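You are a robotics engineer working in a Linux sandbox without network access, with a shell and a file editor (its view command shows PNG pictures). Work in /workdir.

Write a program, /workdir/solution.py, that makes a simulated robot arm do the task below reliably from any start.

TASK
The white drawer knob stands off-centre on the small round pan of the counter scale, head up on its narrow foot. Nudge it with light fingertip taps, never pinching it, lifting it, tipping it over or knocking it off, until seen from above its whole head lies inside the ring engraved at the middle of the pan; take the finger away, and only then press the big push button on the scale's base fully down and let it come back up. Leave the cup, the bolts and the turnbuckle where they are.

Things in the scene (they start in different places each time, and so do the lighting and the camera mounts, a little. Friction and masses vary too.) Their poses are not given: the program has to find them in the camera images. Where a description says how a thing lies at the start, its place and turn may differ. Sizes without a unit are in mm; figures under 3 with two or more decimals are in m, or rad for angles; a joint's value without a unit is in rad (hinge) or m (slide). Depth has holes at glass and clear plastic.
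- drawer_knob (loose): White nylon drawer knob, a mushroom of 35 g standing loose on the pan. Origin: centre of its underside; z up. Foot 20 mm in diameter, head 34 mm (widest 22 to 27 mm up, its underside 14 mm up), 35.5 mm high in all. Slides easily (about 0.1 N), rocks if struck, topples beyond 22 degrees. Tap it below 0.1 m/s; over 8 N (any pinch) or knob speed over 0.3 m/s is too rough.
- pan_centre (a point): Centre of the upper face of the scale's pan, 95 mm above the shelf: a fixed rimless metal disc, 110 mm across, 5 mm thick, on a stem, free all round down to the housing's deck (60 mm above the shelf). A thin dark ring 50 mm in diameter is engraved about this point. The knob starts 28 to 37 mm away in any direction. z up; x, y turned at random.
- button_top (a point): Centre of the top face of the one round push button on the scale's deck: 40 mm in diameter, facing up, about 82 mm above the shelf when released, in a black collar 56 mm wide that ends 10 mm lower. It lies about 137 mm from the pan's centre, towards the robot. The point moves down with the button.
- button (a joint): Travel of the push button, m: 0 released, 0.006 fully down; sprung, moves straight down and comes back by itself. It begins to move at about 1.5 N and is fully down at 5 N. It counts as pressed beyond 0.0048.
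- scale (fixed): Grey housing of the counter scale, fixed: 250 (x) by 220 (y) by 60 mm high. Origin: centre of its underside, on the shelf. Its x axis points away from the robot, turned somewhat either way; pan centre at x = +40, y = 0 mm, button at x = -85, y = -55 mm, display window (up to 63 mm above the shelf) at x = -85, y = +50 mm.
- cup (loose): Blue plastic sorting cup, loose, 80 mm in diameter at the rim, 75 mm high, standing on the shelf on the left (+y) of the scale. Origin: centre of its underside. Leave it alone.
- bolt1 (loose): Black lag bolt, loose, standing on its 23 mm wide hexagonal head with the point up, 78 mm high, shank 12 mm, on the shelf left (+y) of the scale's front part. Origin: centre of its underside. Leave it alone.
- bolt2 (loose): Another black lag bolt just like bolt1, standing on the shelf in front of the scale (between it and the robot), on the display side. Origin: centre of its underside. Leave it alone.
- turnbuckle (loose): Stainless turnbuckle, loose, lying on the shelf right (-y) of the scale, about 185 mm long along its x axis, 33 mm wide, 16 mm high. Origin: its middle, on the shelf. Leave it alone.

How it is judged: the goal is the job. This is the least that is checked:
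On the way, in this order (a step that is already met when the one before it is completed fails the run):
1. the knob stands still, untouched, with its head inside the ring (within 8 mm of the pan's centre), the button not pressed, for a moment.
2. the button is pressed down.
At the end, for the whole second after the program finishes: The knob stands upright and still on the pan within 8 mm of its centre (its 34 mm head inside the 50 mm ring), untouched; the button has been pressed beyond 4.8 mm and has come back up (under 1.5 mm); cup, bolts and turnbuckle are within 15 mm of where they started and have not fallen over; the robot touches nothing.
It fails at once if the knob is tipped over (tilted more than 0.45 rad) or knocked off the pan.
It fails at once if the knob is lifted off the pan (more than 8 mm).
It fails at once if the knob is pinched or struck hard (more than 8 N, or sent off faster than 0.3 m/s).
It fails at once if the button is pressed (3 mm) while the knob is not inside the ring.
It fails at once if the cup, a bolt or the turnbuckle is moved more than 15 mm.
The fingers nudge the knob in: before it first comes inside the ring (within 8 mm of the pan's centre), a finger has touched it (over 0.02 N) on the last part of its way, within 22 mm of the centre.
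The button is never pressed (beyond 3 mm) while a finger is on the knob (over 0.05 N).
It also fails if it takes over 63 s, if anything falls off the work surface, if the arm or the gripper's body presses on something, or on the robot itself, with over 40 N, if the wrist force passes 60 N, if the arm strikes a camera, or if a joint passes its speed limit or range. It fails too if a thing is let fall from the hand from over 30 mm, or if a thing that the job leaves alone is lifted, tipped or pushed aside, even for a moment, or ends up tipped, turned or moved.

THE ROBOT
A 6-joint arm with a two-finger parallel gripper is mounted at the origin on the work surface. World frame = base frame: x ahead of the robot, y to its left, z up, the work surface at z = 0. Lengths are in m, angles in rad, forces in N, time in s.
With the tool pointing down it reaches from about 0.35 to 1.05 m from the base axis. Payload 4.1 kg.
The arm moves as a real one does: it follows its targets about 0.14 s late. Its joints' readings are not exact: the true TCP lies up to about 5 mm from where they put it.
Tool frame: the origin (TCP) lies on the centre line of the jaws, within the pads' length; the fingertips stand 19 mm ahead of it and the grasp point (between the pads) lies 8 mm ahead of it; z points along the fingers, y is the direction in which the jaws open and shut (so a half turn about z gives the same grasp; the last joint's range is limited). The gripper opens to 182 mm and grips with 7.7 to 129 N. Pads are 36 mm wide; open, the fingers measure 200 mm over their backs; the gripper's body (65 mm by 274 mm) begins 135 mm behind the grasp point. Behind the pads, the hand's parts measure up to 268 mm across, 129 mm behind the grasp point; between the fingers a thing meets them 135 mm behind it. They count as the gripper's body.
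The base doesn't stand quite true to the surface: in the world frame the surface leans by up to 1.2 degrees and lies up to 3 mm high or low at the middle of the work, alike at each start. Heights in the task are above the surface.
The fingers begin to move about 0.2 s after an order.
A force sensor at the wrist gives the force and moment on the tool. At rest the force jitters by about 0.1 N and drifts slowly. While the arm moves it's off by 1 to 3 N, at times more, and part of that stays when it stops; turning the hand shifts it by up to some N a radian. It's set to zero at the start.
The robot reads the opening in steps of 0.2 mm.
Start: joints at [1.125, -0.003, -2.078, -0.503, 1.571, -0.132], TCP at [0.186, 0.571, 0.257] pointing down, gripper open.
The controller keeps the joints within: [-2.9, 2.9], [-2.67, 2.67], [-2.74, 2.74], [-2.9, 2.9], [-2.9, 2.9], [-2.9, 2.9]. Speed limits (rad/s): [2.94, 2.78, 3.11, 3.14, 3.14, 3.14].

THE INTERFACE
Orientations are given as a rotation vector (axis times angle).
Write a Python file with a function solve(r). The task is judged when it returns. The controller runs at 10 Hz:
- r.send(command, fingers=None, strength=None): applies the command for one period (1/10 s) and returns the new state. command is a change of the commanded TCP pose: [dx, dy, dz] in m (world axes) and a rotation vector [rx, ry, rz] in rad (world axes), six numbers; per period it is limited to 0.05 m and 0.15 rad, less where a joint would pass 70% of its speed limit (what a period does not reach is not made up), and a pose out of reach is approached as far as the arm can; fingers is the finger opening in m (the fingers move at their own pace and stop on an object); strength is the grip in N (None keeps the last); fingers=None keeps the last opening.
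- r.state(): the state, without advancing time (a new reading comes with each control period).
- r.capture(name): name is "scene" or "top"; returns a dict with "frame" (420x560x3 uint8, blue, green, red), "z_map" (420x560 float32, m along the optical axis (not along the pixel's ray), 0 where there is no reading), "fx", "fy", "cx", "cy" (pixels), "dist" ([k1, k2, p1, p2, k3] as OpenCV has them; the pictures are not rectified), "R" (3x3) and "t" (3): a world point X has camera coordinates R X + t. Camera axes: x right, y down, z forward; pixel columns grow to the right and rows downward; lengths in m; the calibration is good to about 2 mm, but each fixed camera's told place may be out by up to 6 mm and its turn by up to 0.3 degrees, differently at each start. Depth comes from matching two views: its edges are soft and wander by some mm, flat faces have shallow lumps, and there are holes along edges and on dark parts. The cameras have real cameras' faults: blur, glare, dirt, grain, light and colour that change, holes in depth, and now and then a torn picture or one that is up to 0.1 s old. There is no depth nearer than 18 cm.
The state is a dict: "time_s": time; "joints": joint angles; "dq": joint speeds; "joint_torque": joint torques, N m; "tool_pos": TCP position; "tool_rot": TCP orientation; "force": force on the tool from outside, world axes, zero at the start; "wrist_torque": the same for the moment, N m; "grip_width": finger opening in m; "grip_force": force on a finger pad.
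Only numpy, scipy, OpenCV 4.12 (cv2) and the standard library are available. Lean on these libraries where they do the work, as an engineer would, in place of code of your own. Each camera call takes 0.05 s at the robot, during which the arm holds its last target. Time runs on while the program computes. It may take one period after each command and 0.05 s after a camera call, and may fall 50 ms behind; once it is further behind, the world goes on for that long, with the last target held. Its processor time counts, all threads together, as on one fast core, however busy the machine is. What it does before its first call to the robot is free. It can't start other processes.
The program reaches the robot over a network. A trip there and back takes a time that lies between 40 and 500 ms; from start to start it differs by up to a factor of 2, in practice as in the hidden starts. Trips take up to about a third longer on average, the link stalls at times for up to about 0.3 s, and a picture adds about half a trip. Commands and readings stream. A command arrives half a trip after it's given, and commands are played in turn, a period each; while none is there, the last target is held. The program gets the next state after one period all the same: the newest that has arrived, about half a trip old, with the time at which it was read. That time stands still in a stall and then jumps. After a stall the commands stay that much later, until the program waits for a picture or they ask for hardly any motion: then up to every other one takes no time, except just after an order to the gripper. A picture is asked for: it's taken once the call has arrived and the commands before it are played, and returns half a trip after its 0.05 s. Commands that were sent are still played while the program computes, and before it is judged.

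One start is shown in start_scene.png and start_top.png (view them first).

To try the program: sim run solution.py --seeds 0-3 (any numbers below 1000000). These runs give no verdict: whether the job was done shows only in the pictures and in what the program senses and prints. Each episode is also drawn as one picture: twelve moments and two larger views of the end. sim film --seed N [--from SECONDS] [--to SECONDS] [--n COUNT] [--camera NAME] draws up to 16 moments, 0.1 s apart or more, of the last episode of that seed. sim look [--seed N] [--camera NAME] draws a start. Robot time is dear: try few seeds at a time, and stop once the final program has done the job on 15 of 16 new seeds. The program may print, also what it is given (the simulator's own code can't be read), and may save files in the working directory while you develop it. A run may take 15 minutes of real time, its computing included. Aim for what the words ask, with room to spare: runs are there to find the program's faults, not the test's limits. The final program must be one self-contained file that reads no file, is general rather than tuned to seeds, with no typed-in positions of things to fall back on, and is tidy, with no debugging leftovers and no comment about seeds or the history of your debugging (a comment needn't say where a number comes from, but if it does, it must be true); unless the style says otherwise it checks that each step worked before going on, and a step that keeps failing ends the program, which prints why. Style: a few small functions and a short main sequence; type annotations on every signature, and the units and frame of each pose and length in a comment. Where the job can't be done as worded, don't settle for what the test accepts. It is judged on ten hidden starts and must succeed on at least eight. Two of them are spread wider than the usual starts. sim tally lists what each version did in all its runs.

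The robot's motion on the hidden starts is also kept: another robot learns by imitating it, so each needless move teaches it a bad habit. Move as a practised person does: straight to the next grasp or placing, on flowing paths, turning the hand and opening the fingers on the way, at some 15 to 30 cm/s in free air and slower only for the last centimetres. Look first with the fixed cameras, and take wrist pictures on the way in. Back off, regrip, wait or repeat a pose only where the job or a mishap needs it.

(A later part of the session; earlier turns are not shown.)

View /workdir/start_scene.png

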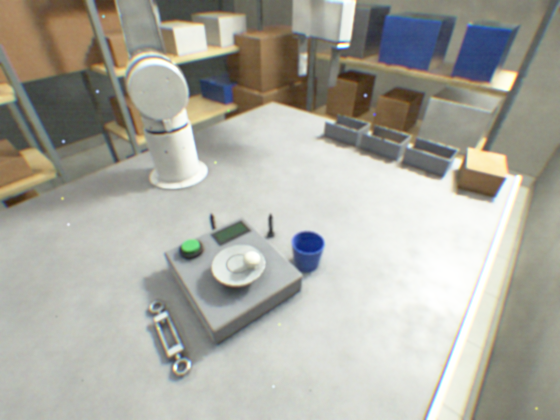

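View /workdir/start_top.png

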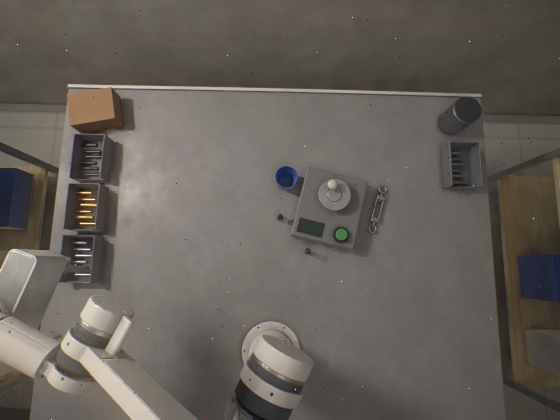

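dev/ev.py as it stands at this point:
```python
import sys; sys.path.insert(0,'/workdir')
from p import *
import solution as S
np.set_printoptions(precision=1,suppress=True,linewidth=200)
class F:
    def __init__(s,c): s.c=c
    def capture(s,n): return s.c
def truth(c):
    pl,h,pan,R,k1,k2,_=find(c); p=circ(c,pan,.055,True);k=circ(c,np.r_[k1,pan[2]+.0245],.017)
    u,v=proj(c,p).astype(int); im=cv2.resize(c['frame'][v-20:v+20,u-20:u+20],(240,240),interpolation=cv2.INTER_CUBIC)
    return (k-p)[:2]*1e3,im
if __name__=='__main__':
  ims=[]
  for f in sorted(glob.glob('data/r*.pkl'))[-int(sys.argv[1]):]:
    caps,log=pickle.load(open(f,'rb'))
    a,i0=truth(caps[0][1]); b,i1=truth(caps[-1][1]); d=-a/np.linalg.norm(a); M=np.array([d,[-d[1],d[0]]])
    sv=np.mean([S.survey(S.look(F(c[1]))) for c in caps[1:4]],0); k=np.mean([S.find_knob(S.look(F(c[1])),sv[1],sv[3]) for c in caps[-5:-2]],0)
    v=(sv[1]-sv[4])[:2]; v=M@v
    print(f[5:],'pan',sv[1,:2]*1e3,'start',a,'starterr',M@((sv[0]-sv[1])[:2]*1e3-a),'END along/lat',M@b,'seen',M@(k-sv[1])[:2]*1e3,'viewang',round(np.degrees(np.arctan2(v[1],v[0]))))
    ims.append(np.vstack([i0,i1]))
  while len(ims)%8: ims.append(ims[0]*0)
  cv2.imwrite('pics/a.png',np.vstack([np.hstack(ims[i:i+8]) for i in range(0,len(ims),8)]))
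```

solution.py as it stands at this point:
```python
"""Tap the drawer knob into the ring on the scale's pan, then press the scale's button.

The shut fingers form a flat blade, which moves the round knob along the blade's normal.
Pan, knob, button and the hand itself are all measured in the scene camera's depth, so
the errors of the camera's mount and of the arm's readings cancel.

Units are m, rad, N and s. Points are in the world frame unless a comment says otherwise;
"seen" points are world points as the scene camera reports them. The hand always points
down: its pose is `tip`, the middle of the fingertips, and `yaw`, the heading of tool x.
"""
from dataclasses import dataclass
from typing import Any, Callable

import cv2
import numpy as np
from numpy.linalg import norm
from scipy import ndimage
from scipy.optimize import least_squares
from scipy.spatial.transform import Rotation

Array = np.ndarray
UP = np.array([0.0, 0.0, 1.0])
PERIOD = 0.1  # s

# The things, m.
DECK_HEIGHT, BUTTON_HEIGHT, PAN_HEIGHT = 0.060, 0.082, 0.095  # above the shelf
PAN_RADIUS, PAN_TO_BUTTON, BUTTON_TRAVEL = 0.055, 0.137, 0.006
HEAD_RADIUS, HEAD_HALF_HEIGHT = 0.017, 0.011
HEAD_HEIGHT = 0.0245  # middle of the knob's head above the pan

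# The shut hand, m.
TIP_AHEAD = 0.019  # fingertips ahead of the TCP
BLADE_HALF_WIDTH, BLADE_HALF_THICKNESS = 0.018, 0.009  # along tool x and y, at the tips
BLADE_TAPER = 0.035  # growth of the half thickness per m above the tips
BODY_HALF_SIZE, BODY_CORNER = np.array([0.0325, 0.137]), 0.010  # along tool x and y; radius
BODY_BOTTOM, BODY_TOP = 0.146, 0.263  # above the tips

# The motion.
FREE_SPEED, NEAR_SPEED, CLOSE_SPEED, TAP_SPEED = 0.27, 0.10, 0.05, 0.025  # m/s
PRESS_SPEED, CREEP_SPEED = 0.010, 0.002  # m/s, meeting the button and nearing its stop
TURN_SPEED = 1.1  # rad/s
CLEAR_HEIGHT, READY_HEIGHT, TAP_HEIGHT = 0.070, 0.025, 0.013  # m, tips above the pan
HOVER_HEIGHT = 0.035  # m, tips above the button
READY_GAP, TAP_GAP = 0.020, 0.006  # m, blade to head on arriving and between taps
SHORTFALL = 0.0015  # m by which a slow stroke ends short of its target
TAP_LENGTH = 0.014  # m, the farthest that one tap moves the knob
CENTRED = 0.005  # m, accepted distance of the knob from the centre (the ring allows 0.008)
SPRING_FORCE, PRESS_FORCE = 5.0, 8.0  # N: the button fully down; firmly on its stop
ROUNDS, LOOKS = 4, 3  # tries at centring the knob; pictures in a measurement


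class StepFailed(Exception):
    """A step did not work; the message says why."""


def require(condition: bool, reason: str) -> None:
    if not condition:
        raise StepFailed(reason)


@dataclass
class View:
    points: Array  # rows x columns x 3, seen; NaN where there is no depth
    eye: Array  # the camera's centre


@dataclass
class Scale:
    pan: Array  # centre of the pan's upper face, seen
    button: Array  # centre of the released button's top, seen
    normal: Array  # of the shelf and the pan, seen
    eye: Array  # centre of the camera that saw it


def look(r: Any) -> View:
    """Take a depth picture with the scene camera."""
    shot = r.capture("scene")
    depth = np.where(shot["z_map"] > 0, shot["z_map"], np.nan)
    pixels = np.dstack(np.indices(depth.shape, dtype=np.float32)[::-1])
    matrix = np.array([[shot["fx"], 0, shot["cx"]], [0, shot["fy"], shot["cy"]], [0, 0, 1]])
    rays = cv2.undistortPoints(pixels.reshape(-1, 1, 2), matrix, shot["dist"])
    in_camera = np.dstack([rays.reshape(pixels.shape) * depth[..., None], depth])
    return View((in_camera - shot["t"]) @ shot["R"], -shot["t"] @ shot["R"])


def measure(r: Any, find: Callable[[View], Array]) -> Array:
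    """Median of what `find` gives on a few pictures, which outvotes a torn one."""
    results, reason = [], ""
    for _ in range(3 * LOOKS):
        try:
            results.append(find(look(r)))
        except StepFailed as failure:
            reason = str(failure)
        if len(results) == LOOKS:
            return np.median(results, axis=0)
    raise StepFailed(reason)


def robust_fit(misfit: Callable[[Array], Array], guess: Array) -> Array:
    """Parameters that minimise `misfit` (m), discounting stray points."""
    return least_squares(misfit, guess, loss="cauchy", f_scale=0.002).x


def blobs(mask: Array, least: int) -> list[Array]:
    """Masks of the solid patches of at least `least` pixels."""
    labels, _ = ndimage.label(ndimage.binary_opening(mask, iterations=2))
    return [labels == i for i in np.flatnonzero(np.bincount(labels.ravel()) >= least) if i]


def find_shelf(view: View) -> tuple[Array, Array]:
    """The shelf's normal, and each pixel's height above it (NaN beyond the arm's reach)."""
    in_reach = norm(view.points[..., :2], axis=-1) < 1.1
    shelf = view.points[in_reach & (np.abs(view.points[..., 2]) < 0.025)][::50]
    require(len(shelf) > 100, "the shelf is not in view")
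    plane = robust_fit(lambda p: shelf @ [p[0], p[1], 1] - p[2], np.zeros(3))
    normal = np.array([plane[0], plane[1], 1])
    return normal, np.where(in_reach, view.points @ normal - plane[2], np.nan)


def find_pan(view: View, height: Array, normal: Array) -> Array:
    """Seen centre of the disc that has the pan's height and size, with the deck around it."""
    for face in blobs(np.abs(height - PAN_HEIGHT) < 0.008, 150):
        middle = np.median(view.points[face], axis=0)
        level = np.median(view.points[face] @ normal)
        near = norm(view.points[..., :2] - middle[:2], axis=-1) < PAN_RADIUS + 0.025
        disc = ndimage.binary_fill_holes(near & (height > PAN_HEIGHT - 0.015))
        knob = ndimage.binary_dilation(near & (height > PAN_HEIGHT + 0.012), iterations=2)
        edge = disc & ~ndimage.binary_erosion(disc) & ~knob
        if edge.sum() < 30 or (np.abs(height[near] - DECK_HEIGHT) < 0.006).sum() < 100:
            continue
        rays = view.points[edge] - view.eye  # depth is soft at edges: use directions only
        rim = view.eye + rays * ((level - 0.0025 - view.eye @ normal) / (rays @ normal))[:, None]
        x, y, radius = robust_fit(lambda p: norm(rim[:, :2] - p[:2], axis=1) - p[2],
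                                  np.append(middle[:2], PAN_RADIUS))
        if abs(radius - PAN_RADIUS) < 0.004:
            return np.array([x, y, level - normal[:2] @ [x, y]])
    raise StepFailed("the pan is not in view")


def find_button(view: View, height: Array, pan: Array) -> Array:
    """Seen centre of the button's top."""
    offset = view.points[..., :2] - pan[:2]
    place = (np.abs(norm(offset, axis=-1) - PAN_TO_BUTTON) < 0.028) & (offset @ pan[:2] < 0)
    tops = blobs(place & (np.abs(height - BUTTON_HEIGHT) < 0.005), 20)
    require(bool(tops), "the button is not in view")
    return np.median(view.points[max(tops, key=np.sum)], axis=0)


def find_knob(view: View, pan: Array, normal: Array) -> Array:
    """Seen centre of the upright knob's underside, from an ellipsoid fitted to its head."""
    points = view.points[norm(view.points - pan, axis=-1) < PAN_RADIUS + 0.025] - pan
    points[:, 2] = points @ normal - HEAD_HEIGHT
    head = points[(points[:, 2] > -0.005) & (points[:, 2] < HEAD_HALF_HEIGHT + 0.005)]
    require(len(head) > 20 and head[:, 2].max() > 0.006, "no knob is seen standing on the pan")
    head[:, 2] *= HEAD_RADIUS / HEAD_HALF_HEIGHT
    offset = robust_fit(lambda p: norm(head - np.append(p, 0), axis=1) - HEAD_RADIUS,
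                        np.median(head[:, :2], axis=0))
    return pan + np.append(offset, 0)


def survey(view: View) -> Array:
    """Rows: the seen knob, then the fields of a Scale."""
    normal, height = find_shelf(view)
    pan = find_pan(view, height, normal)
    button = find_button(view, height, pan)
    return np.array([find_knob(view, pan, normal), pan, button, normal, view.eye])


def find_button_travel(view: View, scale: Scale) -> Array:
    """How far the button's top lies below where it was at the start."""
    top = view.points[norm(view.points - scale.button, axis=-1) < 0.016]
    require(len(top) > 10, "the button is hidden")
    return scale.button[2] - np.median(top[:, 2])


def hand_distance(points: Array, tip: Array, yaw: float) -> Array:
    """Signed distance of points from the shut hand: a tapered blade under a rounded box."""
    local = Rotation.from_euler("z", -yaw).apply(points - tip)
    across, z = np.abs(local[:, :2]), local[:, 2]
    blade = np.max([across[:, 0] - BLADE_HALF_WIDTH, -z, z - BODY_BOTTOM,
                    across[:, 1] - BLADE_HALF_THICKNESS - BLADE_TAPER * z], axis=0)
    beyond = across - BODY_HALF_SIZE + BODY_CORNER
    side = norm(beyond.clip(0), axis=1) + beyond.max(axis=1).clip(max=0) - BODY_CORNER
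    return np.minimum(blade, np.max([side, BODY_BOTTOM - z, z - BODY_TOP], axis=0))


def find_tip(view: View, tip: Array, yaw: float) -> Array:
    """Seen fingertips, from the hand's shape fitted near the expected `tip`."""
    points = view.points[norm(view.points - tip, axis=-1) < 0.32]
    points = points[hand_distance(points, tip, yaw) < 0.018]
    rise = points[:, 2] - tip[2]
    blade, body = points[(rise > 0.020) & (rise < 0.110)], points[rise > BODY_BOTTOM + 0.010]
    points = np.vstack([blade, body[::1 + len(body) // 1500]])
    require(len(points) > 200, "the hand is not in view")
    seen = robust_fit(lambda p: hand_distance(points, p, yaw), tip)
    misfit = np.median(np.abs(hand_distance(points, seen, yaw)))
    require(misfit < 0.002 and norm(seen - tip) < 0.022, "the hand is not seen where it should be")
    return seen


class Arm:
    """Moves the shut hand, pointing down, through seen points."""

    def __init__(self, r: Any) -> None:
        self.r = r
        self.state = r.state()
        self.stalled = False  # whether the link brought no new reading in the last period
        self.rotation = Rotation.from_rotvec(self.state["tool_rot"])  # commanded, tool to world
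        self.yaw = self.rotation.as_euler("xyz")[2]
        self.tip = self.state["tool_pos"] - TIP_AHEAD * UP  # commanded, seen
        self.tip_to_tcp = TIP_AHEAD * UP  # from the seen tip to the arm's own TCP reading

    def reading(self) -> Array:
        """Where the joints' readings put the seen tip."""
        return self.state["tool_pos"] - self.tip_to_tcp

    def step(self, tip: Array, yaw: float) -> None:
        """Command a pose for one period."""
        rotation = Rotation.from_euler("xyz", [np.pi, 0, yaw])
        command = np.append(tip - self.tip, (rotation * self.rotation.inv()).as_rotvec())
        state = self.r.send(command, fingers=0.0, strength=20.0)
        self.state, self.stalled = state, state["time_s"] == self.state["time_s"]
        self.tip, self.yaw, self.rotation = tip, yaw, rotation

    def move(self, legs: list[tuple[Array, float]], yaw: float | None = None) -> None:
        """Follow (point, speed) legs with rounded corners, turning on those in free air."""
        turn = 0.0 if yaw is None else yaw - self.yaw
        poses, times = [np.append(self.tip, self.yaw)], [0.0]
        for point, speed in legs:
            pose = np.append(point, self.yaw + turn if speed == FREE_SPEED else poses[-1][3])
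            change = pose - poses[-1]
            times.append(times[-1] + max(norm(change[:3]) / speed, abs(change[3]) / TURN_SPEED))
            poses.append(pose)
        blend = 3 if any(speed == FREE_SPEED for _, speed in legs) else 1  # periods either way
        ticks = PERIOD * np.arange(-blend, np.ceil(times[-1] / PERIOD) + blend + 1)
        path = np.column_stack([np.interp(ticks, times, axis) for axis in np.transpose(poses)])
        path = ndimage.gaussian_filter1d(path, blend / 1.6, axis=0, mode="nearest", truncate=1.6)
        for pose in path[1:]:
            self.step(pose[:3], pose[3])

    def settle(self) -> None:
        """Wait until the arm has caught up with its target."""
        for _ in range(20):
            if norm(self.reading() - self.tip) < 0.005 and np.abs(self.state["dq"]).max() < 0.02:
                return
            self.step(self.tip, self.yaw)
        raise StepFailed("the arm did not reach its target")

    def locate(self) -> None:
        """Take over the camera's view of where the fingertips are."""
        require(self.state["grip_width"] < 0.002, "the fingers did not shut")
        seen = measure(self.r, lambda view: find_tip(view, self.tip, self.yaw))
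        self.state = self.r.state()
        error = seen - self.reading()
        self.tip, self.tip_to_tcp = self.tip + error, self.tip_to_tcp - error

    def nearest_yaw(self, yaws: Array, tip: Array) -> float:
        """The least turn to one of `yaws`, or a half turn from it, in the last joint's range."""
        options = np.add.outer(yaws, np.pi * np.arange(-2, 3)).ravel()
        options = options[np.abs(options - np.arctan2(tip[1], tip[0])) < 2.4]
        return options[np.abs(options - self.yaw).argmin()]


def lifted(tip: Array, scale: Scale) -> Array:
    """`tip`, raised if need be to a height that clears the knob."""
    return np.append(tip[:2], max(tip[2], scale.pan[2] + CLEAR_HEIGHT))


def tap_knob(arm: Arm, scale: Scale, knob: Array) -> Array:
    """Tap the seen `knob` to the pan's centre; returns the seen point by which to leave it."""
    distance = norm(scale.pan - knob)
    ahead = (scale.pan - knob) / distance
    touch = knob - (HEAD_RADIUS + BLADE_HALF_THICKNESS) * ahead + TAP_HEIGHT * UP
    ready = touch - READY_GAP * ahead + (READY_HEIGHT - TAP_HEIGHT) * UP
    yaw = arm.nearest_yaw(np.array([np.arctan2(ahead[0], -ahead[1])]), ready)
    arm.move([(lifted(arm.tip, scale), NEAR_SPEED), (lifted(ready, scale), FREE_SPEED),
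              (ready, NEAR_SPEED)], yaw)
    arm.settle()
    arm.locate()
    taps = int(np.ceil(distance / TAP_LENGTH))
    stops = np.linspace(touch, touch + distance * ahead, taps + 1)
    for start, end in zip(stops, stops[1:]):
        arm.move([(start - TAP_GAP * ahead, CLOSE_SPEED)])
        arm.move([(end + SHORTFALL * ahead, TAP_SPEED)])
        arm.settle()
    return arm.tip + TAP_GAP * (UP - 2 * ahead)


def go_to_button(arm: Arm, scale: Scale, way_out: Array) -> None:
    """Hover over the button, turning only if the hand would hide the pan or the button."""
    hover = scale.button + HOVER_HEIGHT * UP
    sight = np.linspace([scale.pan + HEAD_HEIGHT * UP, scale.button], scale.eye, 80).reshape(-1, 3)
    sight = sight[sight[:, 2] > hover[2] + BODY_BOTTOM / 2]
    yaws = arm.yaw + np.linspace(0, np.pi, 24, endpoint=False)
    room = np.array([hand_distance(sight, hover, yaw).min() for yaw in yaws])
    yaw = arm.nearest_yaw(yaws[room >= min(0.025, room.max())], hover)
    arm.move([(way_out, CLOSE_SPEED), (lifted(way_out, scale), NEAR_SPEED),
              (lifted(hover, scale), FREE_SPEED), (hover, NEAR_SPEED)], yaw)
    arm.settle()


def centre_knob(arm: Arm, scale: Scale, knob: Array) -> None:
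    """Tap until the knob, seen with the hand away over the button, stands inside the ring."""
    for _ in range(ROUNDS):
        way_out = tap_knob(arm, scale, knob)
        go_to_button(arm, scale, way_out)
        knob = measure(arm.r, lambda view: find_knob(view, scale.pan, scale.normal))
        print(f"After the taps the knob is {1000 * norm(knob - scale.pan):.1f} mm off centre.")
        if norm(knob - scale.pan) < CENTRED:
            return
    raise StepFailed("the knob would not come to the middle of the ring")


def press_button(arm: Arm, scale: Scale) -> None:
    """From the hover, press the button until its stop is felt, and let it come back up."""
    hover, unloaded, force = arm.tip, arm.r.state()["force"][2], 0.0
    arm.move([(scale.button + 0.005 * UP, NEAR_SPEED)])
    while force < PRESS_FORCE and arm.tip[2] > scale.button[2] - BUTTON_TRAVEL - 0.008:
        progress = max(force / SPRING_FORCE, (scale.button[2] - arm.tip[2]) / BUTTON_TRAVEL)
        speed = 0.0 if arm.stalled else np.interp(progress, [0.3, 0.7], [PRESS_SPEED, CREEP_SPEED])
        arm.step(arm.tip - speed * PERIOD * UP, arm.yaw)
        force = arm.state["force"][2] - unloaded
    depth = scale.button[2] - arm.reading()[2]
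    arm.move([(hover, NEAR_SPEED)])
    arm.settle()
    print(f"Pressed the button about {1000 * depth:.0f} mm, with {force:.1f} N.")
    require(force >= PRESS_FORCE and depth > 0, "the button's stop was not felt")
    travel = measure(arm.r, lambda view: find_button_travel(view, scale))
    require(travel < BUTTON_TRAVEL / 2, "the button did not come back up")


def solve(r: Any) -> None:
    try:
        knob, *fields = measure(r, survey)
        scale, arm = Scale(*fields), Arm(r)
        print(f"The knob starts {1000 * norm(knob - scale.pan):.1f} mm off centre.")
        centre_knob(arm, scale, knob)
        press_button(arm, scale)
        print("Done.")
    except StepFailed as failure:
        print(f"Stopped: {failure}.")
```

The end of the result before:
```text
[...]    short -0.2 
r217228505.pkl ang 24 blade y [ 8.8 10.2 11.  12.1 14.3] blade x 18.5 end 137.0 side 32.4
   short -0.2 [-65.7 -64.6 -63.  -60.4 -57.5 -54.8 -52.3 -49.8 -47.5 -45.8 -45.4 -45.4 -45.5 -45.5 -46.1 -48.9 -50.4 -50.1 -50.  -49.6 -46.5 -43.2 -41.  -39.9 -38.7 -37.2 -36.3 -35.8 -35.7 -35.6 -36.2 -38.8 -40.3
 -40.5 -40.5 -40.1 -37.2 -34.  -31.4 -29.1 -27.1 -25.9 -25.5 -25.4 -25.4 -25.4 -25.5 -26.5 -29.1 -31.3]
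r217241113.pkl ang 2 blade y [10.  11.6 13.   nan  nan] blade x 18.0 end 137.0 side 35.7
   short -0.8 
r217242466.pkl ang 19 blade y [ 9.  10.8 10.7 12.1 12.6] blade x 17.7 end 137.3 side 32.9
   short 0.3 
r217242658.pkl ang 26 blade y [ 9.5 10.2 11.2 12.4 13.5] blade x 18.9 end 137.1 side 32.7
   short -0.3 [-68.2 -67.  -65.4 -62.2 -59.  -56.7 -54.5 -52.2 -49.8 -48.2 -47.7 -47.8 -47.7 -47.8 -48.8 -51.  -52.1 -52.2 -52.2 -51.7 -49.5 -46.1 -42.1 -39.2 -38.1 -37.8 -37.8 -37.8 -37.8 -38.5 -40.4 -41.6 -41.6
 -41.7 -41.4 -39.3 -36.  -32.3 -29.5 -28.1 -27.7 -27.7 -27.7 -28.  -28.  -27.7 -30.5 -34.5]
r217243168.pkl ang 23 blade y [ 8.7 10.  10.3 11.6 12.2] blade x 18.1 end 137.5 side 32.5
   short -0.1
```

```bash
cd /workdir; sed -i '/^SHORTFALL/d; s/(end + SHORTFALL \* ahead, TAP_SPEED)/(end, TAP_SPEED)/; s/BLADE_TAPER = 0.035/BLADE_TAPER = 0.04/' solution.py
mkdir -p data/old; mv data/r*.pkl data/old; cat solution.py dev/tail.py > dev/t.py; sim run dev/t.py --seeds 12-17 | grep -v drawn; python3 dev/ev.py 6
```

View /workdir/pics/a.png

```text
seed 12: ran (18.34 s, 0.3 s of it while the program computed)
  peaks (forces smoothed over 0.04 s; joint_speed as a share of its limit): {'wrist_N': 16.34, 'joint_speed': 0.25}
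  printed:
    The knob starts 27.4 mm off centre.
    locate [ 0.5  5.2 -8.1] yaw 1.82 t 4.8833
    After the taps the knob is 2.0 mm off centre.
    Pressed the button about 3 mm, with 11.9 N.
    Done.
    T 14.975
    /workdir/data/r217686796.pkl
seed 13: ran (18.52 s, 0.25 s of it while the program computed)
  peaks (forces smoothed over 0.04 s; joint_speed as a share of its limit): {'wrist_N': 16.08, 'joint_speed': 0.3}
  printed:
    The knob starts 27.2 mm off centre.
    locate [-4.3  2.4 -2.3] yaw 1.09 t 4.5333
    After the taps the knob is 1.5 mm off centre.
    Pressed the button about 5 mm, with 8.2 N.
    Done.
    T 15.0917
    /workdir/data/r217687652.pkl
seed 14: ran (18.28 s, 0.27 s of it while the program computed)
  peaks (forces smoothed over 0.04 s; joint_speed as a share of its limit): {'wrist_N': 14.31, 'joint_speed': 0.22}
  printed:
    The knob starts 27.8 mm off centre.
    locate [-4.6  3.5  0.5] yaw -0.51 t 4.8917
    After the taps the knob is 0.9 mm off centre.
    Pressed the button about 4 mm, with 10.5 N.
    Done.
    T 14.9167
    /workdir/data/r217686328.pkl
seed 15: ran (16.12 s, 0.25 s of it while the program computed)
  peaks (forces smoothed over 0.04 s; joint_speed as a share of its limit): {'wrist_N': 15.4, 'joint_speed': 0.3}
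  printed:
    The knob starts 12.3 mm off centre.
    locate [-0.8 -1.2 -1.7] yaw 1.01 t 4.3083
    After the taps the knob is 0.4 mm off centre.
    Pressed the button about 5 mm, with 8.1 N.
    Done.
    T 12.7833
    /workdir/data/r217685322.pkl
seed 16: ran (17.01 s, 0.22 s of it while the program computed)
  peaks (forces smoothed over 0.04 s; joint_speed as a share of its limit): {'wrist_N': 15.9, 'joint_speed': 0.23}
  printed:
    The knob starts 13.4 mm off centre.
    locate [ 1.2  5.  -7.5] yaw 0.9 t 5.5833
    After the taps the knob is 3.0 mm off centre.
    Pressed the button about 4 mm, with 11.8 N.
    Done.
    T 13.6667
    /workdir/data/r217697903.pkl
seed 17: ran (20.15 s, 0.21 s of it while the program computed)
  peaks (forces smoothed over 0.04 s; joint_speed as a share of its limit): {'wrist_N': 15.63, 'joint_speed': 0.28}
  printed:
    The knob starts 31.4 mm off centre.
    locate [-0.8  3.1 -2.3] yaw -0.14 t 4.7833
    After the taps the knob is 2.1 mm off centre.
    Pressed the button about 5 mm, with 9.5 N.
    Done.
    T 16.7417
    /workdir/data/r217699214.pkl
6 run
r217685322.pkl pan [558.1 100. ] start [-5.5  7.7] starterr [-1.6 -4.9] END along/lat [1.7 2.7] seen [ 0.6 -0.5] viewang 171
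r217686328.pkl pan [686.6  84. ] start [15.7 24.8] starterr [ 1.7 -1.1] END along/lat [-0.7  0.8] seen [-0.5 -0.2] viewang -130
r217686796.pkl pan [658.  137.1] start [27.8  3.9] starterr [ 0.8 -2.8] END along/lat [2.4 2.3] seen [2.  1.1] viewang -80
r217687652.pkl pan [561.6  90.8] start [-20.2  12.2] starterr [-3.5 -1.6] END along/lat [ 0.5 -0.1] seen [-1.2 -0.3] viewang 150
r217697903.pkl pan [ 684.3 -101.2] start [13.3 -8.5] starterr [2.6 1.2] END along/lat [ 0.4 -1.3] seen [ 2.4 -1.5] viewang -31
r217699214.pkl pan [595.3  33.8] start [ 5.2 30.2] starterr [-0.5 -0.9] END along/lat [0.3 0.1] seen [-0.5 -2.3] viewang -143
```

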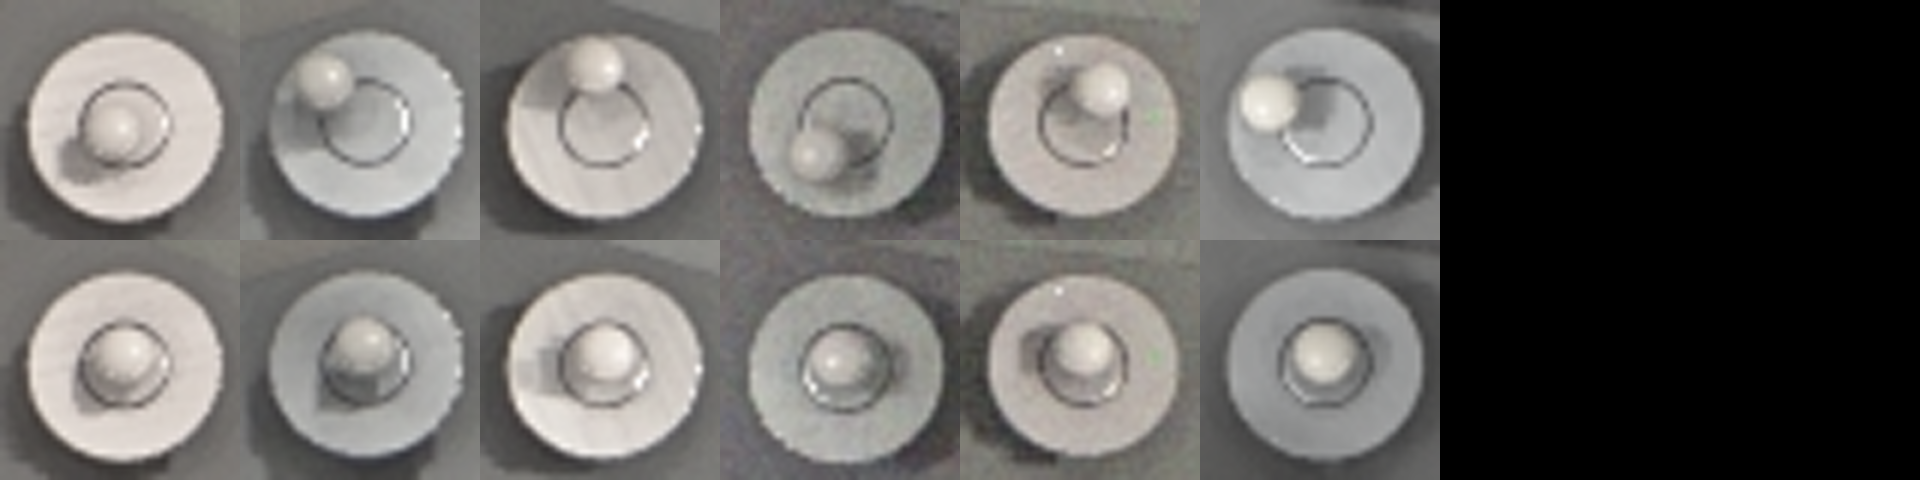

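```bash
cd /workdir; cat > dev/v7.py <<'E'
from ev import *
for f in sorted(glob.glob('data/r*.pkl')+glob.glob('data/old/r*.pkl')):
    caps,log=pickle.load(open(f,'rb')); s0=caps[9][2]
    L=[s for _,s in log if s['time_s']>s0['time_s']]; z=np.array([s['tool_pos'][2] for s in L])*1e3; Fz=np.array([s['force'][2] for s in L])-s0['force'][2]
    k=Fz.argmax(); z=z[:k+1]-z[:k+1].min(); o=np.argsort(z)
    sv=np.median([S.survey(S.look(F(c[1]))) for c in caps[1:4]],0)
    print('F at 8,7,6,5,4,3,2,1 mm above lowest',np.interp([8,7,6,5,4,3,2,1],z[o],Fz[:k+1][o]),'peak',Fz.max().round(1),'after',round(1e3*S.find_button_travel(S.look(F(caps[-3][1])),S.Scale(*sv[1:])),1))
E
python3 dev/v7.py; awk 'length>100' solution.py; sed -n 195,340p solution.py
```

```text
F at 8,7,6,5,4,3,2,1 mm above lowest [0.1 0.1 1.3 2.6 3.  3.7 4.1 4.5] peak 18.0 after -0.2
F at 8,7,6,5,4,3,2,1 mm above lowest [-0.4 -0.3  0.9  1.7  2.4  2.9  3.5  4. ] peak 16.1 after -0.3
F at 8,7,6,5,4,3,2,1 mm above lowest [0.2 0.2 0.7 2.  2.5 2.9 3.6 4.1] peak 15.7 after 0.1
F at 8,7,6,5,4,3,2,1 mm above lowest [-0.2 -0.2  0.9  2.   2.7  3.4  3.8  4.5] peak 14.8 after -0.7
F at 8,7,6,5,4,3,2,1 mm above lowest [-0.3 -0.3  0.2  1.7  2.4  3.   3.7  4.6] peak 13.0 after -0.7
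F at 8,7,6,5,4,3,2,1 mm above lowest [-0.1  0.   1.1  2.1  2.8  3.2  3.5  4.4] peak 13.6 after -0.5
F at 8,7,6,5,4,3,2,1 mm above lowest [-0.2 -0.3  0.6  1.8  2.3  2.8  3.5  4. ] peak 17.4 after 0.1
F at 8,7,6,5,4,3,2,1 mm above lowest [-0.4 -0.1  0.8  2.2  2.7  3.4  4.3  4.8] peak 14.2 after -0.4
F at 8,7,6,5,4,3,2,1 mm above lowest [-0.1 -0.1  1.4  2.5  3.   3.   3.7  4.2] peak 14.4 after 0.4
F at 8,7,6,5,4,3,2,1 mm above lowest [0.1 0.5 1.2 1.7 2.5 3.3 4.  4.4] peak 14.1 after -0.0
F at 8,7,6,5,4,3,2,1 mm above lowest [-0.4 -0.4  0.8  2.2  2.8  3.1  3.9  4.4] peak 16.6 after -0.6
F at 8,7,6,5,4,3,2,1 mm above lowest [-0.2  0.3  1.5  2.1  2.8  3.2  3.7  4.9] peak 15.2 after -0.1
F at 8,7,6,5,4,3,2,1 mm above lowest [-0.4  0.1  0.9  1.7  2.3  2.9  3.5  4.1] peak 15.4 after -0.9
F at 8,7,6,5,4,3,2,1 mm above lowest [-0.3 -0.5  1.   1.6  2.1  2.5  3.2  4. ] peak 14.1 after -0.1
    misfit = np.median(np.abs(hand_distance(points, seen, yaw)))
    require(misfit < 0.002 and norm(seen - tip) < 0.022, "the hand is not seen where it should be")
    return seen


class Arm:
    """Moves the shut hand, pointing down, through seen points."""

    def __init__(self, r: Any) -> None:
        self.r = r
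        self.state = r.state()
        self.stalled = False  # whether the link brought no new reading in the last period
        self.rotation = Rotation.from_rotvec(self.state["tool_rot"])  # commanded, tool to world
        self.yaw = self.rotation.as_euler("xyz")[2]
        self.tip = self.state["tool_pos"] - TIP_AHEAD * UP  # commanded, seen
        self.tip_to_tcp = TIP_AHEAD * UP  # from the seen tip to the arm's own TCP reading

    def reading(self) -> Array:
        """Where the joints' readings put the seen tip."""
        return self.state["tool_pos"] - self.tip_to_tcp

    def step(self, tip: Array, yaw: float) -> None:
        """Command a pose for one period."""
        rotation = Rotation.from_euler("xyz", [np.pi, 0, yaw])
        command = np.append(tip - self.tip, (rotation * self.rotation.inv()).as_rotvec())
        state = self.r.send(command, fingers=0.0, strength=20.0)
        self.state, self.stalled = state, state["time_s"] == self.state["time_s"]
        self.tip, self.yaw, self.rotation = tip, yaw, rotation

    def move(self, legs: list[tuple[Array, float]], yaw: float | None = None) -> None:
        """Follow (point, speed) legs with rounded corners, turning on those in free air."""
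        turn = 0.0 if yaw is None else yaw - self.yaw
        poses, times = [np.append(self.tip, self.yaw)], [0.0]
        for point, speed in legs:
            pose = np.append(point, self.yaw + turn if speed == FREE_SPEED else poses[-1][3])
            change = pose - poses[-1]
            times.append(times[-1] + max(norm(change[:3]) / speed, abs(change[3]) / TURN_SPEED))
            poses.append(pose)
        blend = 3 if any(speed == FREE_SPEED for _, speed in legs) else 1  # periods either way
        ticks = PERIOD * np.arange(-blend, np.ceil(times[-1] / PERIOD) + blend + 1)
        path = np.column_stack([np.interp(ticks, times, axis) for axis in np.transpose(poses)])
        path = ndimage.gaussian_filter1d(path, blend / 1.6, axis=0, mode="nearest", truncate=1.6)
        for pose in path[1:]:
            self.step(pose[:3], pose[3])

    def settle(self) -> None:
        """Wait until the arm has caught up with its target."""
        for _ in range(20):
            if norm(self.reading() - self.tip) < 0.005 and np.abs(self.state["dq"]).max() < 0.02:
                return
            self.step(self.tip, self.yaw)
        raise StepFailed("the arm did not reach its target")

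    def locate(self) -> None:
        """Take over the camera's view of where the fingertips are."""
        require(self.state["grip_width"] < 0.002, "the fingers did not shut")
        seen = measure(self.r, lambda view: find_tip(view, self.tip, self.yaw))
        self.state = self.r.state()
        error = seen - self.reading()
        self.tip, self.tip_to_tcp = self.tip + error, self.tip_to_tcp - error

    def nearest_yaw(self, yaws: Array, tip: Array) -> float:
        """The least turn to one of `yaws`, or a half turn from it, in the last joint's range."""
        options = np.add.outer(yaws, np.pi * np.arange(-2, 3)).ravel()
        options = options[np.abs(options - np.arctan2(tip[1], tip[0])) < 2.4]
        return options[np.abs(options - self.yaw).argmin()]


def lifted(tip: Array, scale: Scale) -> Array:
    """`tip`, raised if need be to a height that clears the knob."""
    return np.append(tip[:2], max(tip[2], scale.pan[2] + CLEAR_HEIGHT))


def tap_knob(arm: Arm, scale: Scale, knob: Array) -> Array:
    """Tap the seen `knob` to the pan's centre; returns the seen point by which to leave it."""
    distance = norm(scale.pan - knob)
    ahead = (scale.pan - knob) / distance
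    touch = knob - (HEAD_RADIUS + BLADE_HALF_THICKNESS) * ahead + TAP_HEIGHT * UP
    ready = touch - READY_GAP * ahead + (READY_HEIGHT - TAP_HEIGHT) * UP
    yaw = arm.nearest_yaw(np.array([np.arctan2(ahead[0], -ahead[1])]), ready)
    arm.move([(lifted(arm.tip, scale), NEAR_SPEED), (lifted(ready, scale), FREE_SPEED),
              (ready, NEAR_SPEED)], yaw)
    arm.settle()
    arm.locate()
    taps = int(np.ceil(distance / TAP_LENGTH))
    stops = np.linspace(touch, touch + distance * ahead, taps + 1)
    for start, end in zip(stops, stops[1:]):
        arm.move([(start - TAP_GAP * ahead, CLOSE_SPEED)])
        arm.move([(end, TAP_SPEED)])
        arm.settle()
    return arm.tip + TAP_GAP * (UP - 2 * ahead)


def go_to_button(arm: Arm, scale: Scale, way_out: Array) -> None:
    """Hover over the button, turning only if the hand would hide the pan or the button."""
    hover = scale.button + HOVER_HEIGHT * UP
    sight = np.linspace([scale.pan + HEAD_HEIGHT * UP, scale.button], scale.eye, 80).reshape(-1, 3)
    sight = sight[sight[:, 2] > hover[2] + BODY_BOTTOM / 2]
    yaws = arm.yaw + np.linspace(0, np.pi, 24, endpoint=False)
    room = np.array([hand_distance(sight, hover, yaw).min() for yaw in yaws])
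    yaw = arm.nearest_yaw(yaws[room >= min(0.025, room.max())], hover)
    arm.move([(way_out, CLOSE_SPEED), (lifted(way_out, scale), NEAR_SPEED),
              (lifted(hover, scale), FREE_SPEED), (hover, NEAR_SPEED)], yaw)
    arm.settle()


def centre_knob(arm: Arm, scale: Scale, knob: Array) -> None:
    """Tap until the knob, seen with the hand away over the button, stands inside the ring."""
    for _ in range(ROUNDS):
        way_out = tap_knob(arm, scale, knob)
        go_to_button(arm, scale, way_out)
        knob = measure(arm.r, lambda view: find_knob(view, scale.pan, scale.normal))
        print(f"After the taps the knob is {1000 * norm(knob - scale.pan):.1f} mm off centre.")
        if norm(knob - scale.pan) < CENTRED:
            return
    raise StepFailed("the knob would not come to the middle of the ring")


def press_button(arm: Arm, scale: Scale) -> None:
    """From the hover, press the button until its stop is felt, and let it come back up."""
    hover, unloaded, force = arm.tip, arm.r.state()["force"][2], 0.0
    arm.move([(scale.button + 0.005 * UP, NEAR_SPEED)])
    while force < PRESS_FORCE and arm.tip[2] > scale.button[2] - BUTTON_TRAVEL - 0.008:
        progress = max(force / SPRING_FORCE, (scale.button[2] - arm.tip[2]) / BUTTON_TRAVEL)
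        speed = 0.0 if arm.stalled else np.interp(progress, [0.3, 0.7], [PRESS_SPEED, CREEP_SPEED])
        arm.step(arm.tip - speed * PERIOD * UP, arm.yaw)
        force = arm.state["force"][2] - unloaded
    depth = scale.button[2] - arm.reading()[2]
    arm.move([(hover, NEAR_SPEED)])
    arm.settle()
    print(f"Pressed the button about {1000 * depth:.0f} mm, with {force:.1f} N.")
    require(force >= PRESS_FORCE and depth > 0, "the button's stop was not felt")
    travel = measure(arm.r, lambda view: find_button_travel(view, scale))
    require(travel < BUTTON_TRAVEL / 2, "the button did not come back up")


def solve(r: Any) -> None:
    try:
        knob, *fields = measure(r, survey)
        scale, arm = Scale(*fields), Arm(r)
        print(f"The knob starts {1000 * norm(knob - scale.pan):.1f} mm off centre.")
        centre_knob(arm, scale, knob)
        press_button(arm, scale)
        print("Done.")
    except StepFailed as failure:
        print(f"Stopped: {failure}.")
```

```bash
cd /workdir; sim run solution.py --seeds 100-107
```

```text
seed 100: ran (15.65 s, 0.07 s of it while the program computed)
  peaks (forces smoothed over 0.04 s; joint_speed as a share of its limit): {'wrist_N': 15.83, 'joint_speed': 0.2}
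  printed:
    The knob starts 24.4 mm off centre.
    After the taps the knob is 1.4 mm off centre.
    Pressed the button about 4 mm, with 10.6 N.
    Done.
seed 101: ran (16.63 s, 0.14 s of it while the program computed)
  peaks (forces smoothed over 0.04 s; joint_speed as a share of its limit): {'wrist_N': 16.07, 'joint_speed': 0.18}
  printed:
    The knob starts 26.3 mm off centre.
    After the taps the knob is 0.4 mm off centre.
    Pressed the button about 4 mm, with 9.3 N.
    Done.
seed 102: ran (17.06 s, 0.13 s of it while the program computed)
  peaks (forces smoothed over 0.04 s; joint_speed as a share of its limit): {'wrist_N': 21.36, 'joint_speed': 0.19}
  printed:
    The knob starts 19.6 mm off centre.
    After the taps the knob is 0.7 mm off centre.
    Pressed the button about 8 mm, with 12.8 N.
    Done.
seed 103: ran (16.24 s, 0.12 s of it while the program computed)
  peaks (forces smoothed over 0.04 s; joint_speed as a share of its limit): {'wrist_N': 16.64, 'joint_speed': 0.24}
  printed:
    The knob starts 18.8 mm off centre.
    After the taps the knob is 0.8 mm off centre.
    Pressed the button about 5 mm, with 9.6 N.
    Done.
seed 104: ran (17.42 s, 0.15 s of it while the program computed)
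  peaks (forces smoothed over 0.04 s; joint_speed as a share of its limit): {'wrist_N': 17.71, 'joint_speed': 0.26}
  printed:
    The knob starts 30.4 mm off centre.
    After the taps the knob is 3.2 mm off centre.
    Pressed the button about 5 mm, with 11.8 N.
    Done.
seed 105: ran (17.22 s, 0.07 s of it while the program computed)
  peaks (forces smoothed over 0.04 s; joint_speed as a share of its limit): {'wrist_N': 25.94, 'joint_speed': 0.29}
  printed:
    The knob starts 25.5 mm off centre.
    After the taps the knob is 1.0 mm off centre.
    Pressed the button about 6 mm, with 8.6 N.
    Done.
seed 106: ran (16.32 s, 0.15 s of it while the program computed)
  peaks (forces smoothed over 0.04 s; joint_speed as a share of its limit): {'wrist_N': 21.96, 'joint_speed': 0.24}
  printed:
    The knob starts 20.9 mm off centre.
    After the taps the knob is 0.4 mm off centre.
    Pressed the button about 5 mm, with 10.9 N.
    Done.
seed 107: ran (15.93 s, 0.12 s of it while the program computed)
  peaks (forces smoothed over 0.04 s; joint_speed as a share of its limit): {'wrist_N': 21.79, 'joint_speed': 0.21}
  printed:
    The knob starts 17.7 mm off centre.
    After the taps the knob is 1.9 mm off centre.
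    Pressed the button about 4 mm, with 12.3 N.
    Done.
seed 100 drawn, picture: /workdir/pics/film_36_100.png
seed 101 drawn, picture: /workdir/pics/film_36_101.png
seed 102 drawn, picture: /workdir/pics/film_36_102.png
seed 103 drawn, picture: /workdir/pics/film_36_103.png
seed 104 drawn, picture: /workdir/pics/film_36_104.png
seed 105 drawn, picture: /workdir/pics/film_36_105.png
seed 106 drawn, picture: /workdir/pics/film_36_106.png
seed 107 drawn, picture: /workdir/pics/film_36_107.png
8 run
```

```bash
cd /workdir; sim run solution.py --seeds 108-115 | grep -v drawn; python3 -c "
import cv2,glob,numpy as np
I=[cv2.resize(cv2.imread(glob.glob(f'pics/film_*_{s}.png')[0])[820:1100,740:1100],None,fx=1.35,fy=1.35,interpolation=cv2.INTER_CUBIC) for s in range(100,116)]
cv2.imwrite('pics/a.png',np.vstack([np.hstack(I[i:i+4]) for i in range(0,16,4)]))"; sim film --seed 104 --from 5.5 --to 12 --n 16; sim tally
```

View /workdir/pics/a.png

```text
seed 108: ran (18.27 s, 0.15 s of it while the program computed)
  peaks (forces smoothed over 0.04 s; joint_speed as a share of its limit): {'wrist_N': 18.57, 'joint_speed': 0.24}
  printed:
    The knob starts 30.1 mm off centre.
    After the taps the knob is 0.7 mm off centre.
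    Pressed the button about 7 mm, with 12.2 N.
    Done.
seed 109: ran (16.29 s, 0.13 s of it while the program computed)
  peaks (forces smoothed over 0.04 s; joint_speed as a share of its limit): {'wrist_N': 18.45, 'joint_speed': 0.2}
  printed:
    The knob starts 21.7 mm off centre.
    After the taps the knob is 0.9 mm off centre.
    Pressed the button about 4 mm, with 10.8 N.
    Done.
seed 110: ran (17.52 s, 0.07 s of it while the program computed)
  peaks (forces smoothed over 0.04 s; joint_speed as a share of its limit): {'wrist_N': 20.92, 'joint_speed': 0.19}
  printed:
    The knob starts 32.0 mm off centre.
    After the taps the knob is 1.9 mm off centre.
    Pressed the button about 5 mm, with 11.4 N.
    Done.
seed 111: ran (16.77 s, 0.12 s of it while the program computed)
  peaks (forces smoothed over 0.04 s; joint_speed as a share of its limit): {'wrist_N': 14.49, 'joint_speed': 0.2}
  printed:
    The knob starts 25.7 mm off centre.
    After the taps the knob is 1.9 mm off centre.
    Pressed the button about 4 mm, with 9.0 N.
    Done.
seed 112: ran (15.94 s, 0.07 s of it while the program computed)
  peaks (forces smoothed over 0.04 s; joint_speed as a share of its limit): {'wrist_N': 19.87, 'joint_speed': 0.2}
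  printed:
    The knob starts 21.9 mm off centre.
    After the taps the knob is 1.9 mm off centre.
    Pressed the button about 5 mm, with 11.7 N.
    Done.
seed 113: ran (15.7 s, 0.07 s of it while the program computed)
  peaks (forces smoothed over 0.04 s; joint_speed as a share of its limit): {'wrist_N': 17.96, 'joint_speed': 0.2}
  printed:
    The knob starts 8.4 mm off centre.
    After the taps the knob is 3.1 mm off centre.
    Pressed the button about 6 mm, with 9.8 N.
    Done.
seed 114: ran (16.04 s, 0.07 s of it while the program computed)
  peaks (forces smoothed over 0.04 s; joint_speed as a share of its limit): {'wrist_N': 17.44, 'joint_speed': 0.24}
  printed:
    The knob starts 14.1 mm off centre.
    After the taps the knob is 2.3 mm off centre.
    Pressed the button about 4 mm, with 10.9 N.
    Done.
seed 115: ran (14.66 s, 0.05 s of it while the program computed)
  peaks (forces smoothed over 0.04 s; joint_speed as a share of its limit): {'wrist_N': 19.36, 'joint_speed': 0.19}
  printed:
    The knob starts 8.5 mm off centre.
    After the taps the knob is 0.8 mm off centre.
    Pressed the button about 5 mm, with 12.4 N.
    Done.
8 run
picture: /workdir/pics/part_1_104.png
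version 1, dev/grab.py: 6 runs, on seeds 0-5; peak wrist force 0 N, highest fall 0 mm, largest shift of a thing to be left alone 0 mm
version 2, dev/hand.py: 1 runs, on seeds 1; peak wrist force 1 N, highest fall 0 mm, largest shift of a thing to be left alone 0 mm
version 3, dev/t.py: 3 runs, on seeds 0-2; peak wrist force 64 N, highest fall 0 mm, largest shift of a thing to be left alone 0 mm
version 4, dev/t.py: 4 runs, on seeds 0-3; peak wrist force 24 N, highest fall 0 mm, largest shift of a thing to be left alone 0 mm
version 5, dev/t.py: 8 runs, on seeds 4-11; peak wrist force 20 N, highest fall 0 mm, largest shift of a thing to be left alone 0 mm
version 6, dev/t.py: 6 runs, on seeds 12-17; peak wrist force 16 N, highest fall 0 mm, largest shift of a thing to be left alone 0 mm
version 7, solution.py as it stands: 16 runs, on seeds 100-115; peak wrist force 26 N, highest fall 0 mm, largest shift of a thing to be left alone 0 mm
```

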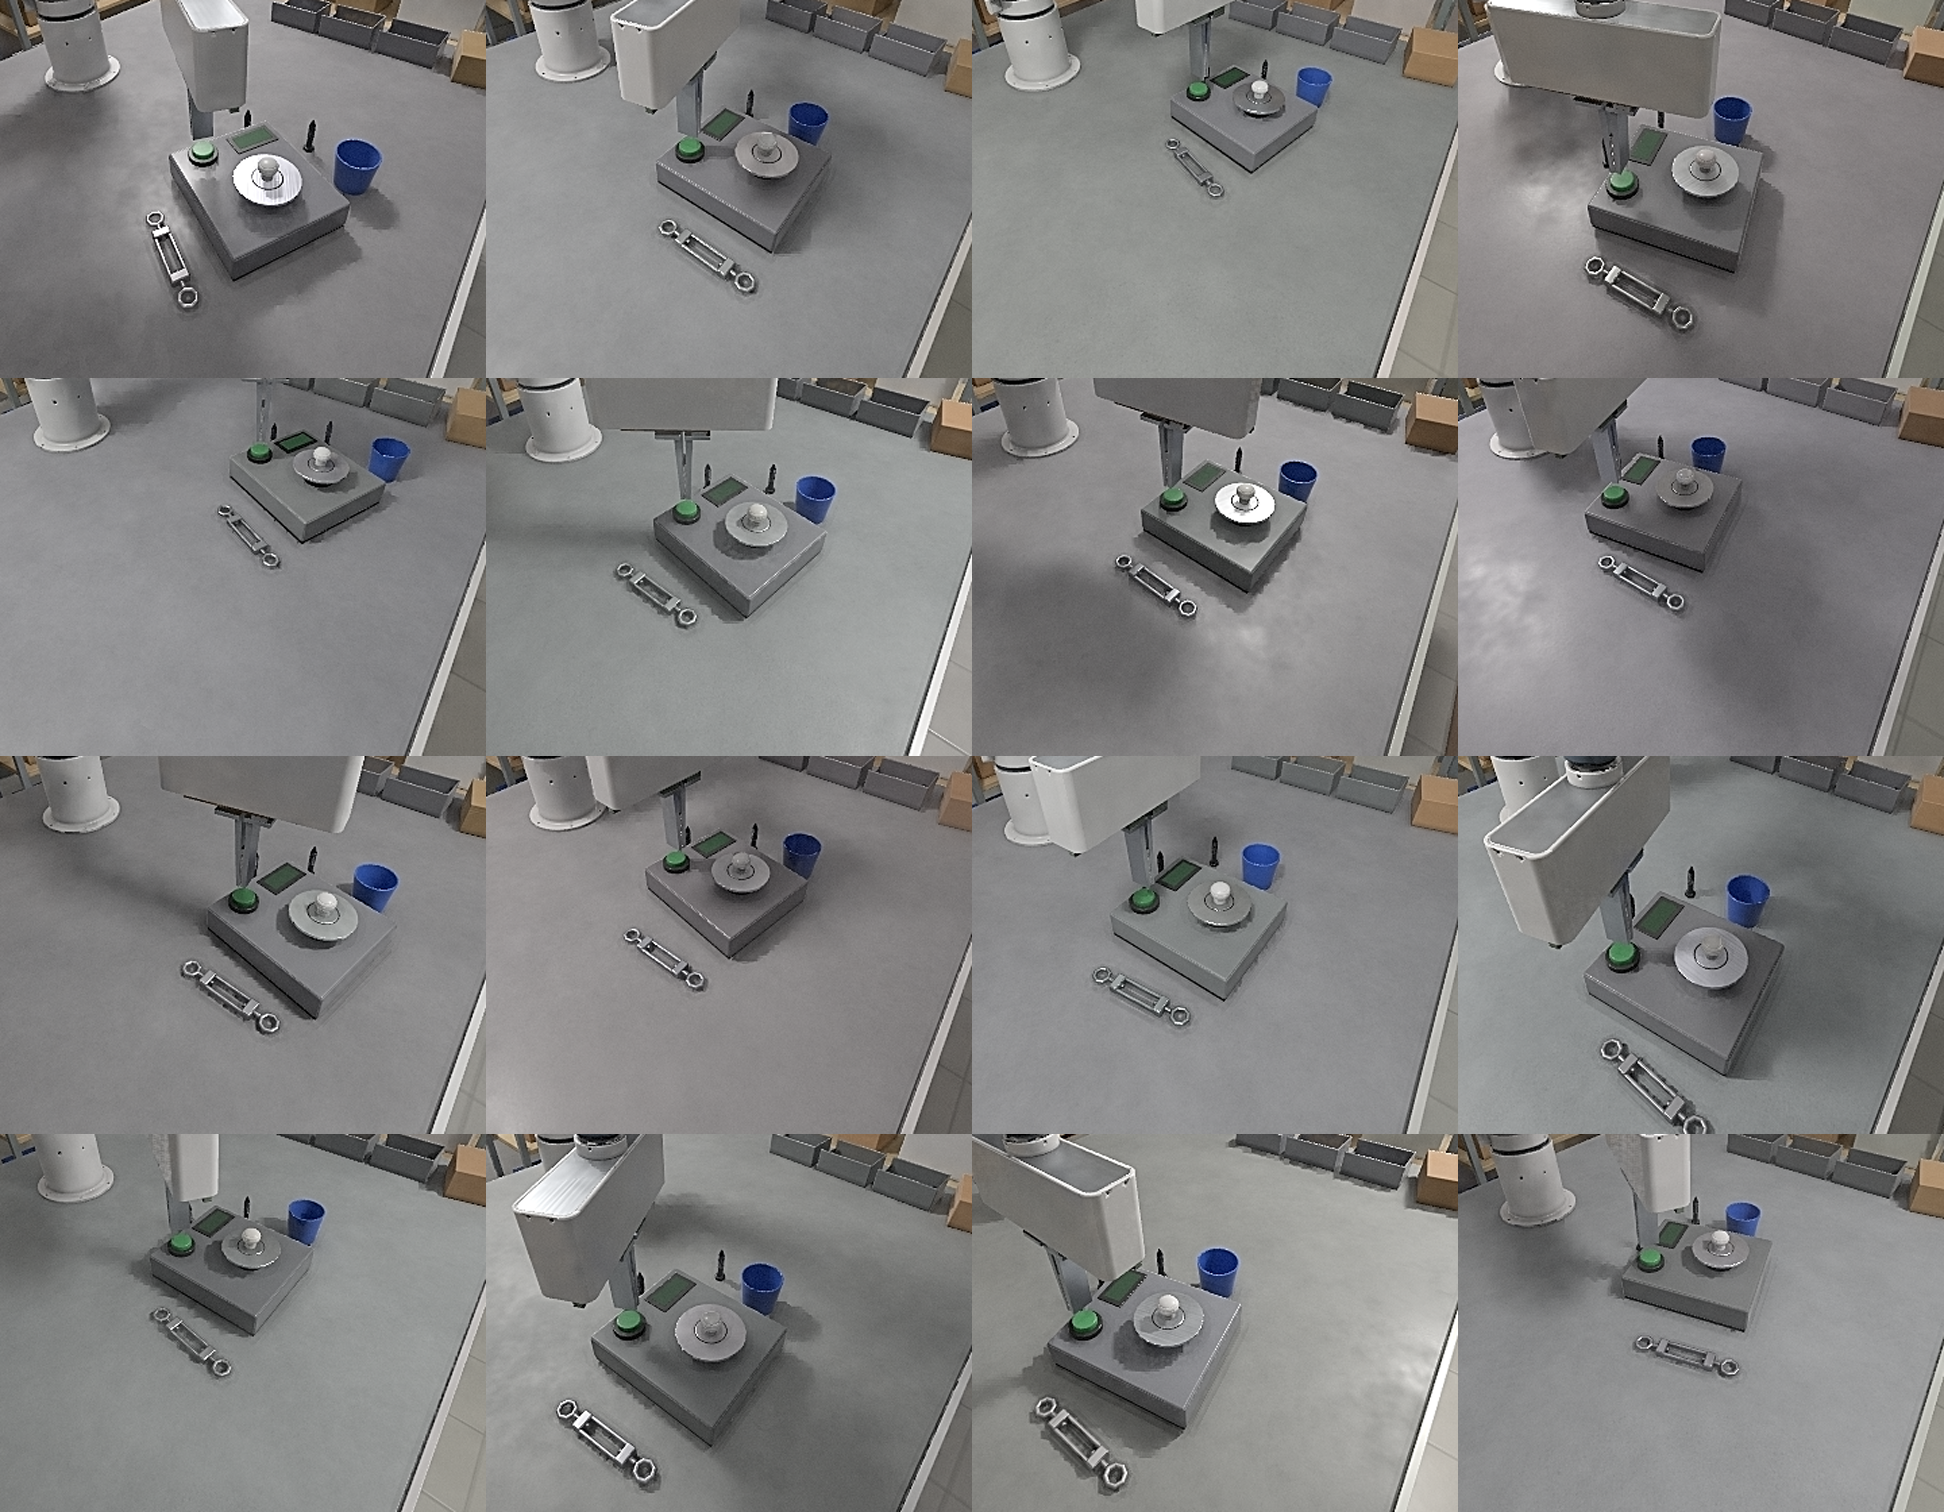

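View /workdir/pics/part_1_104.png

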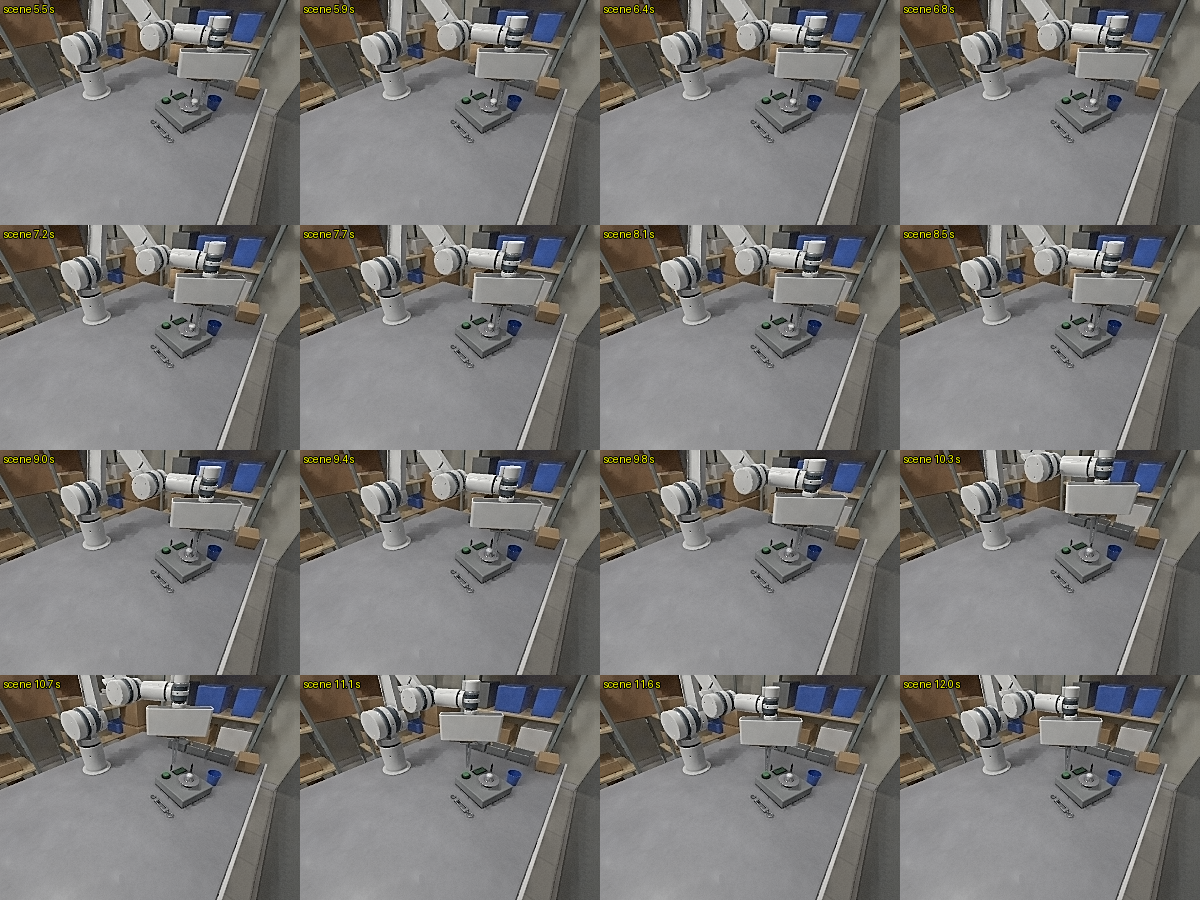

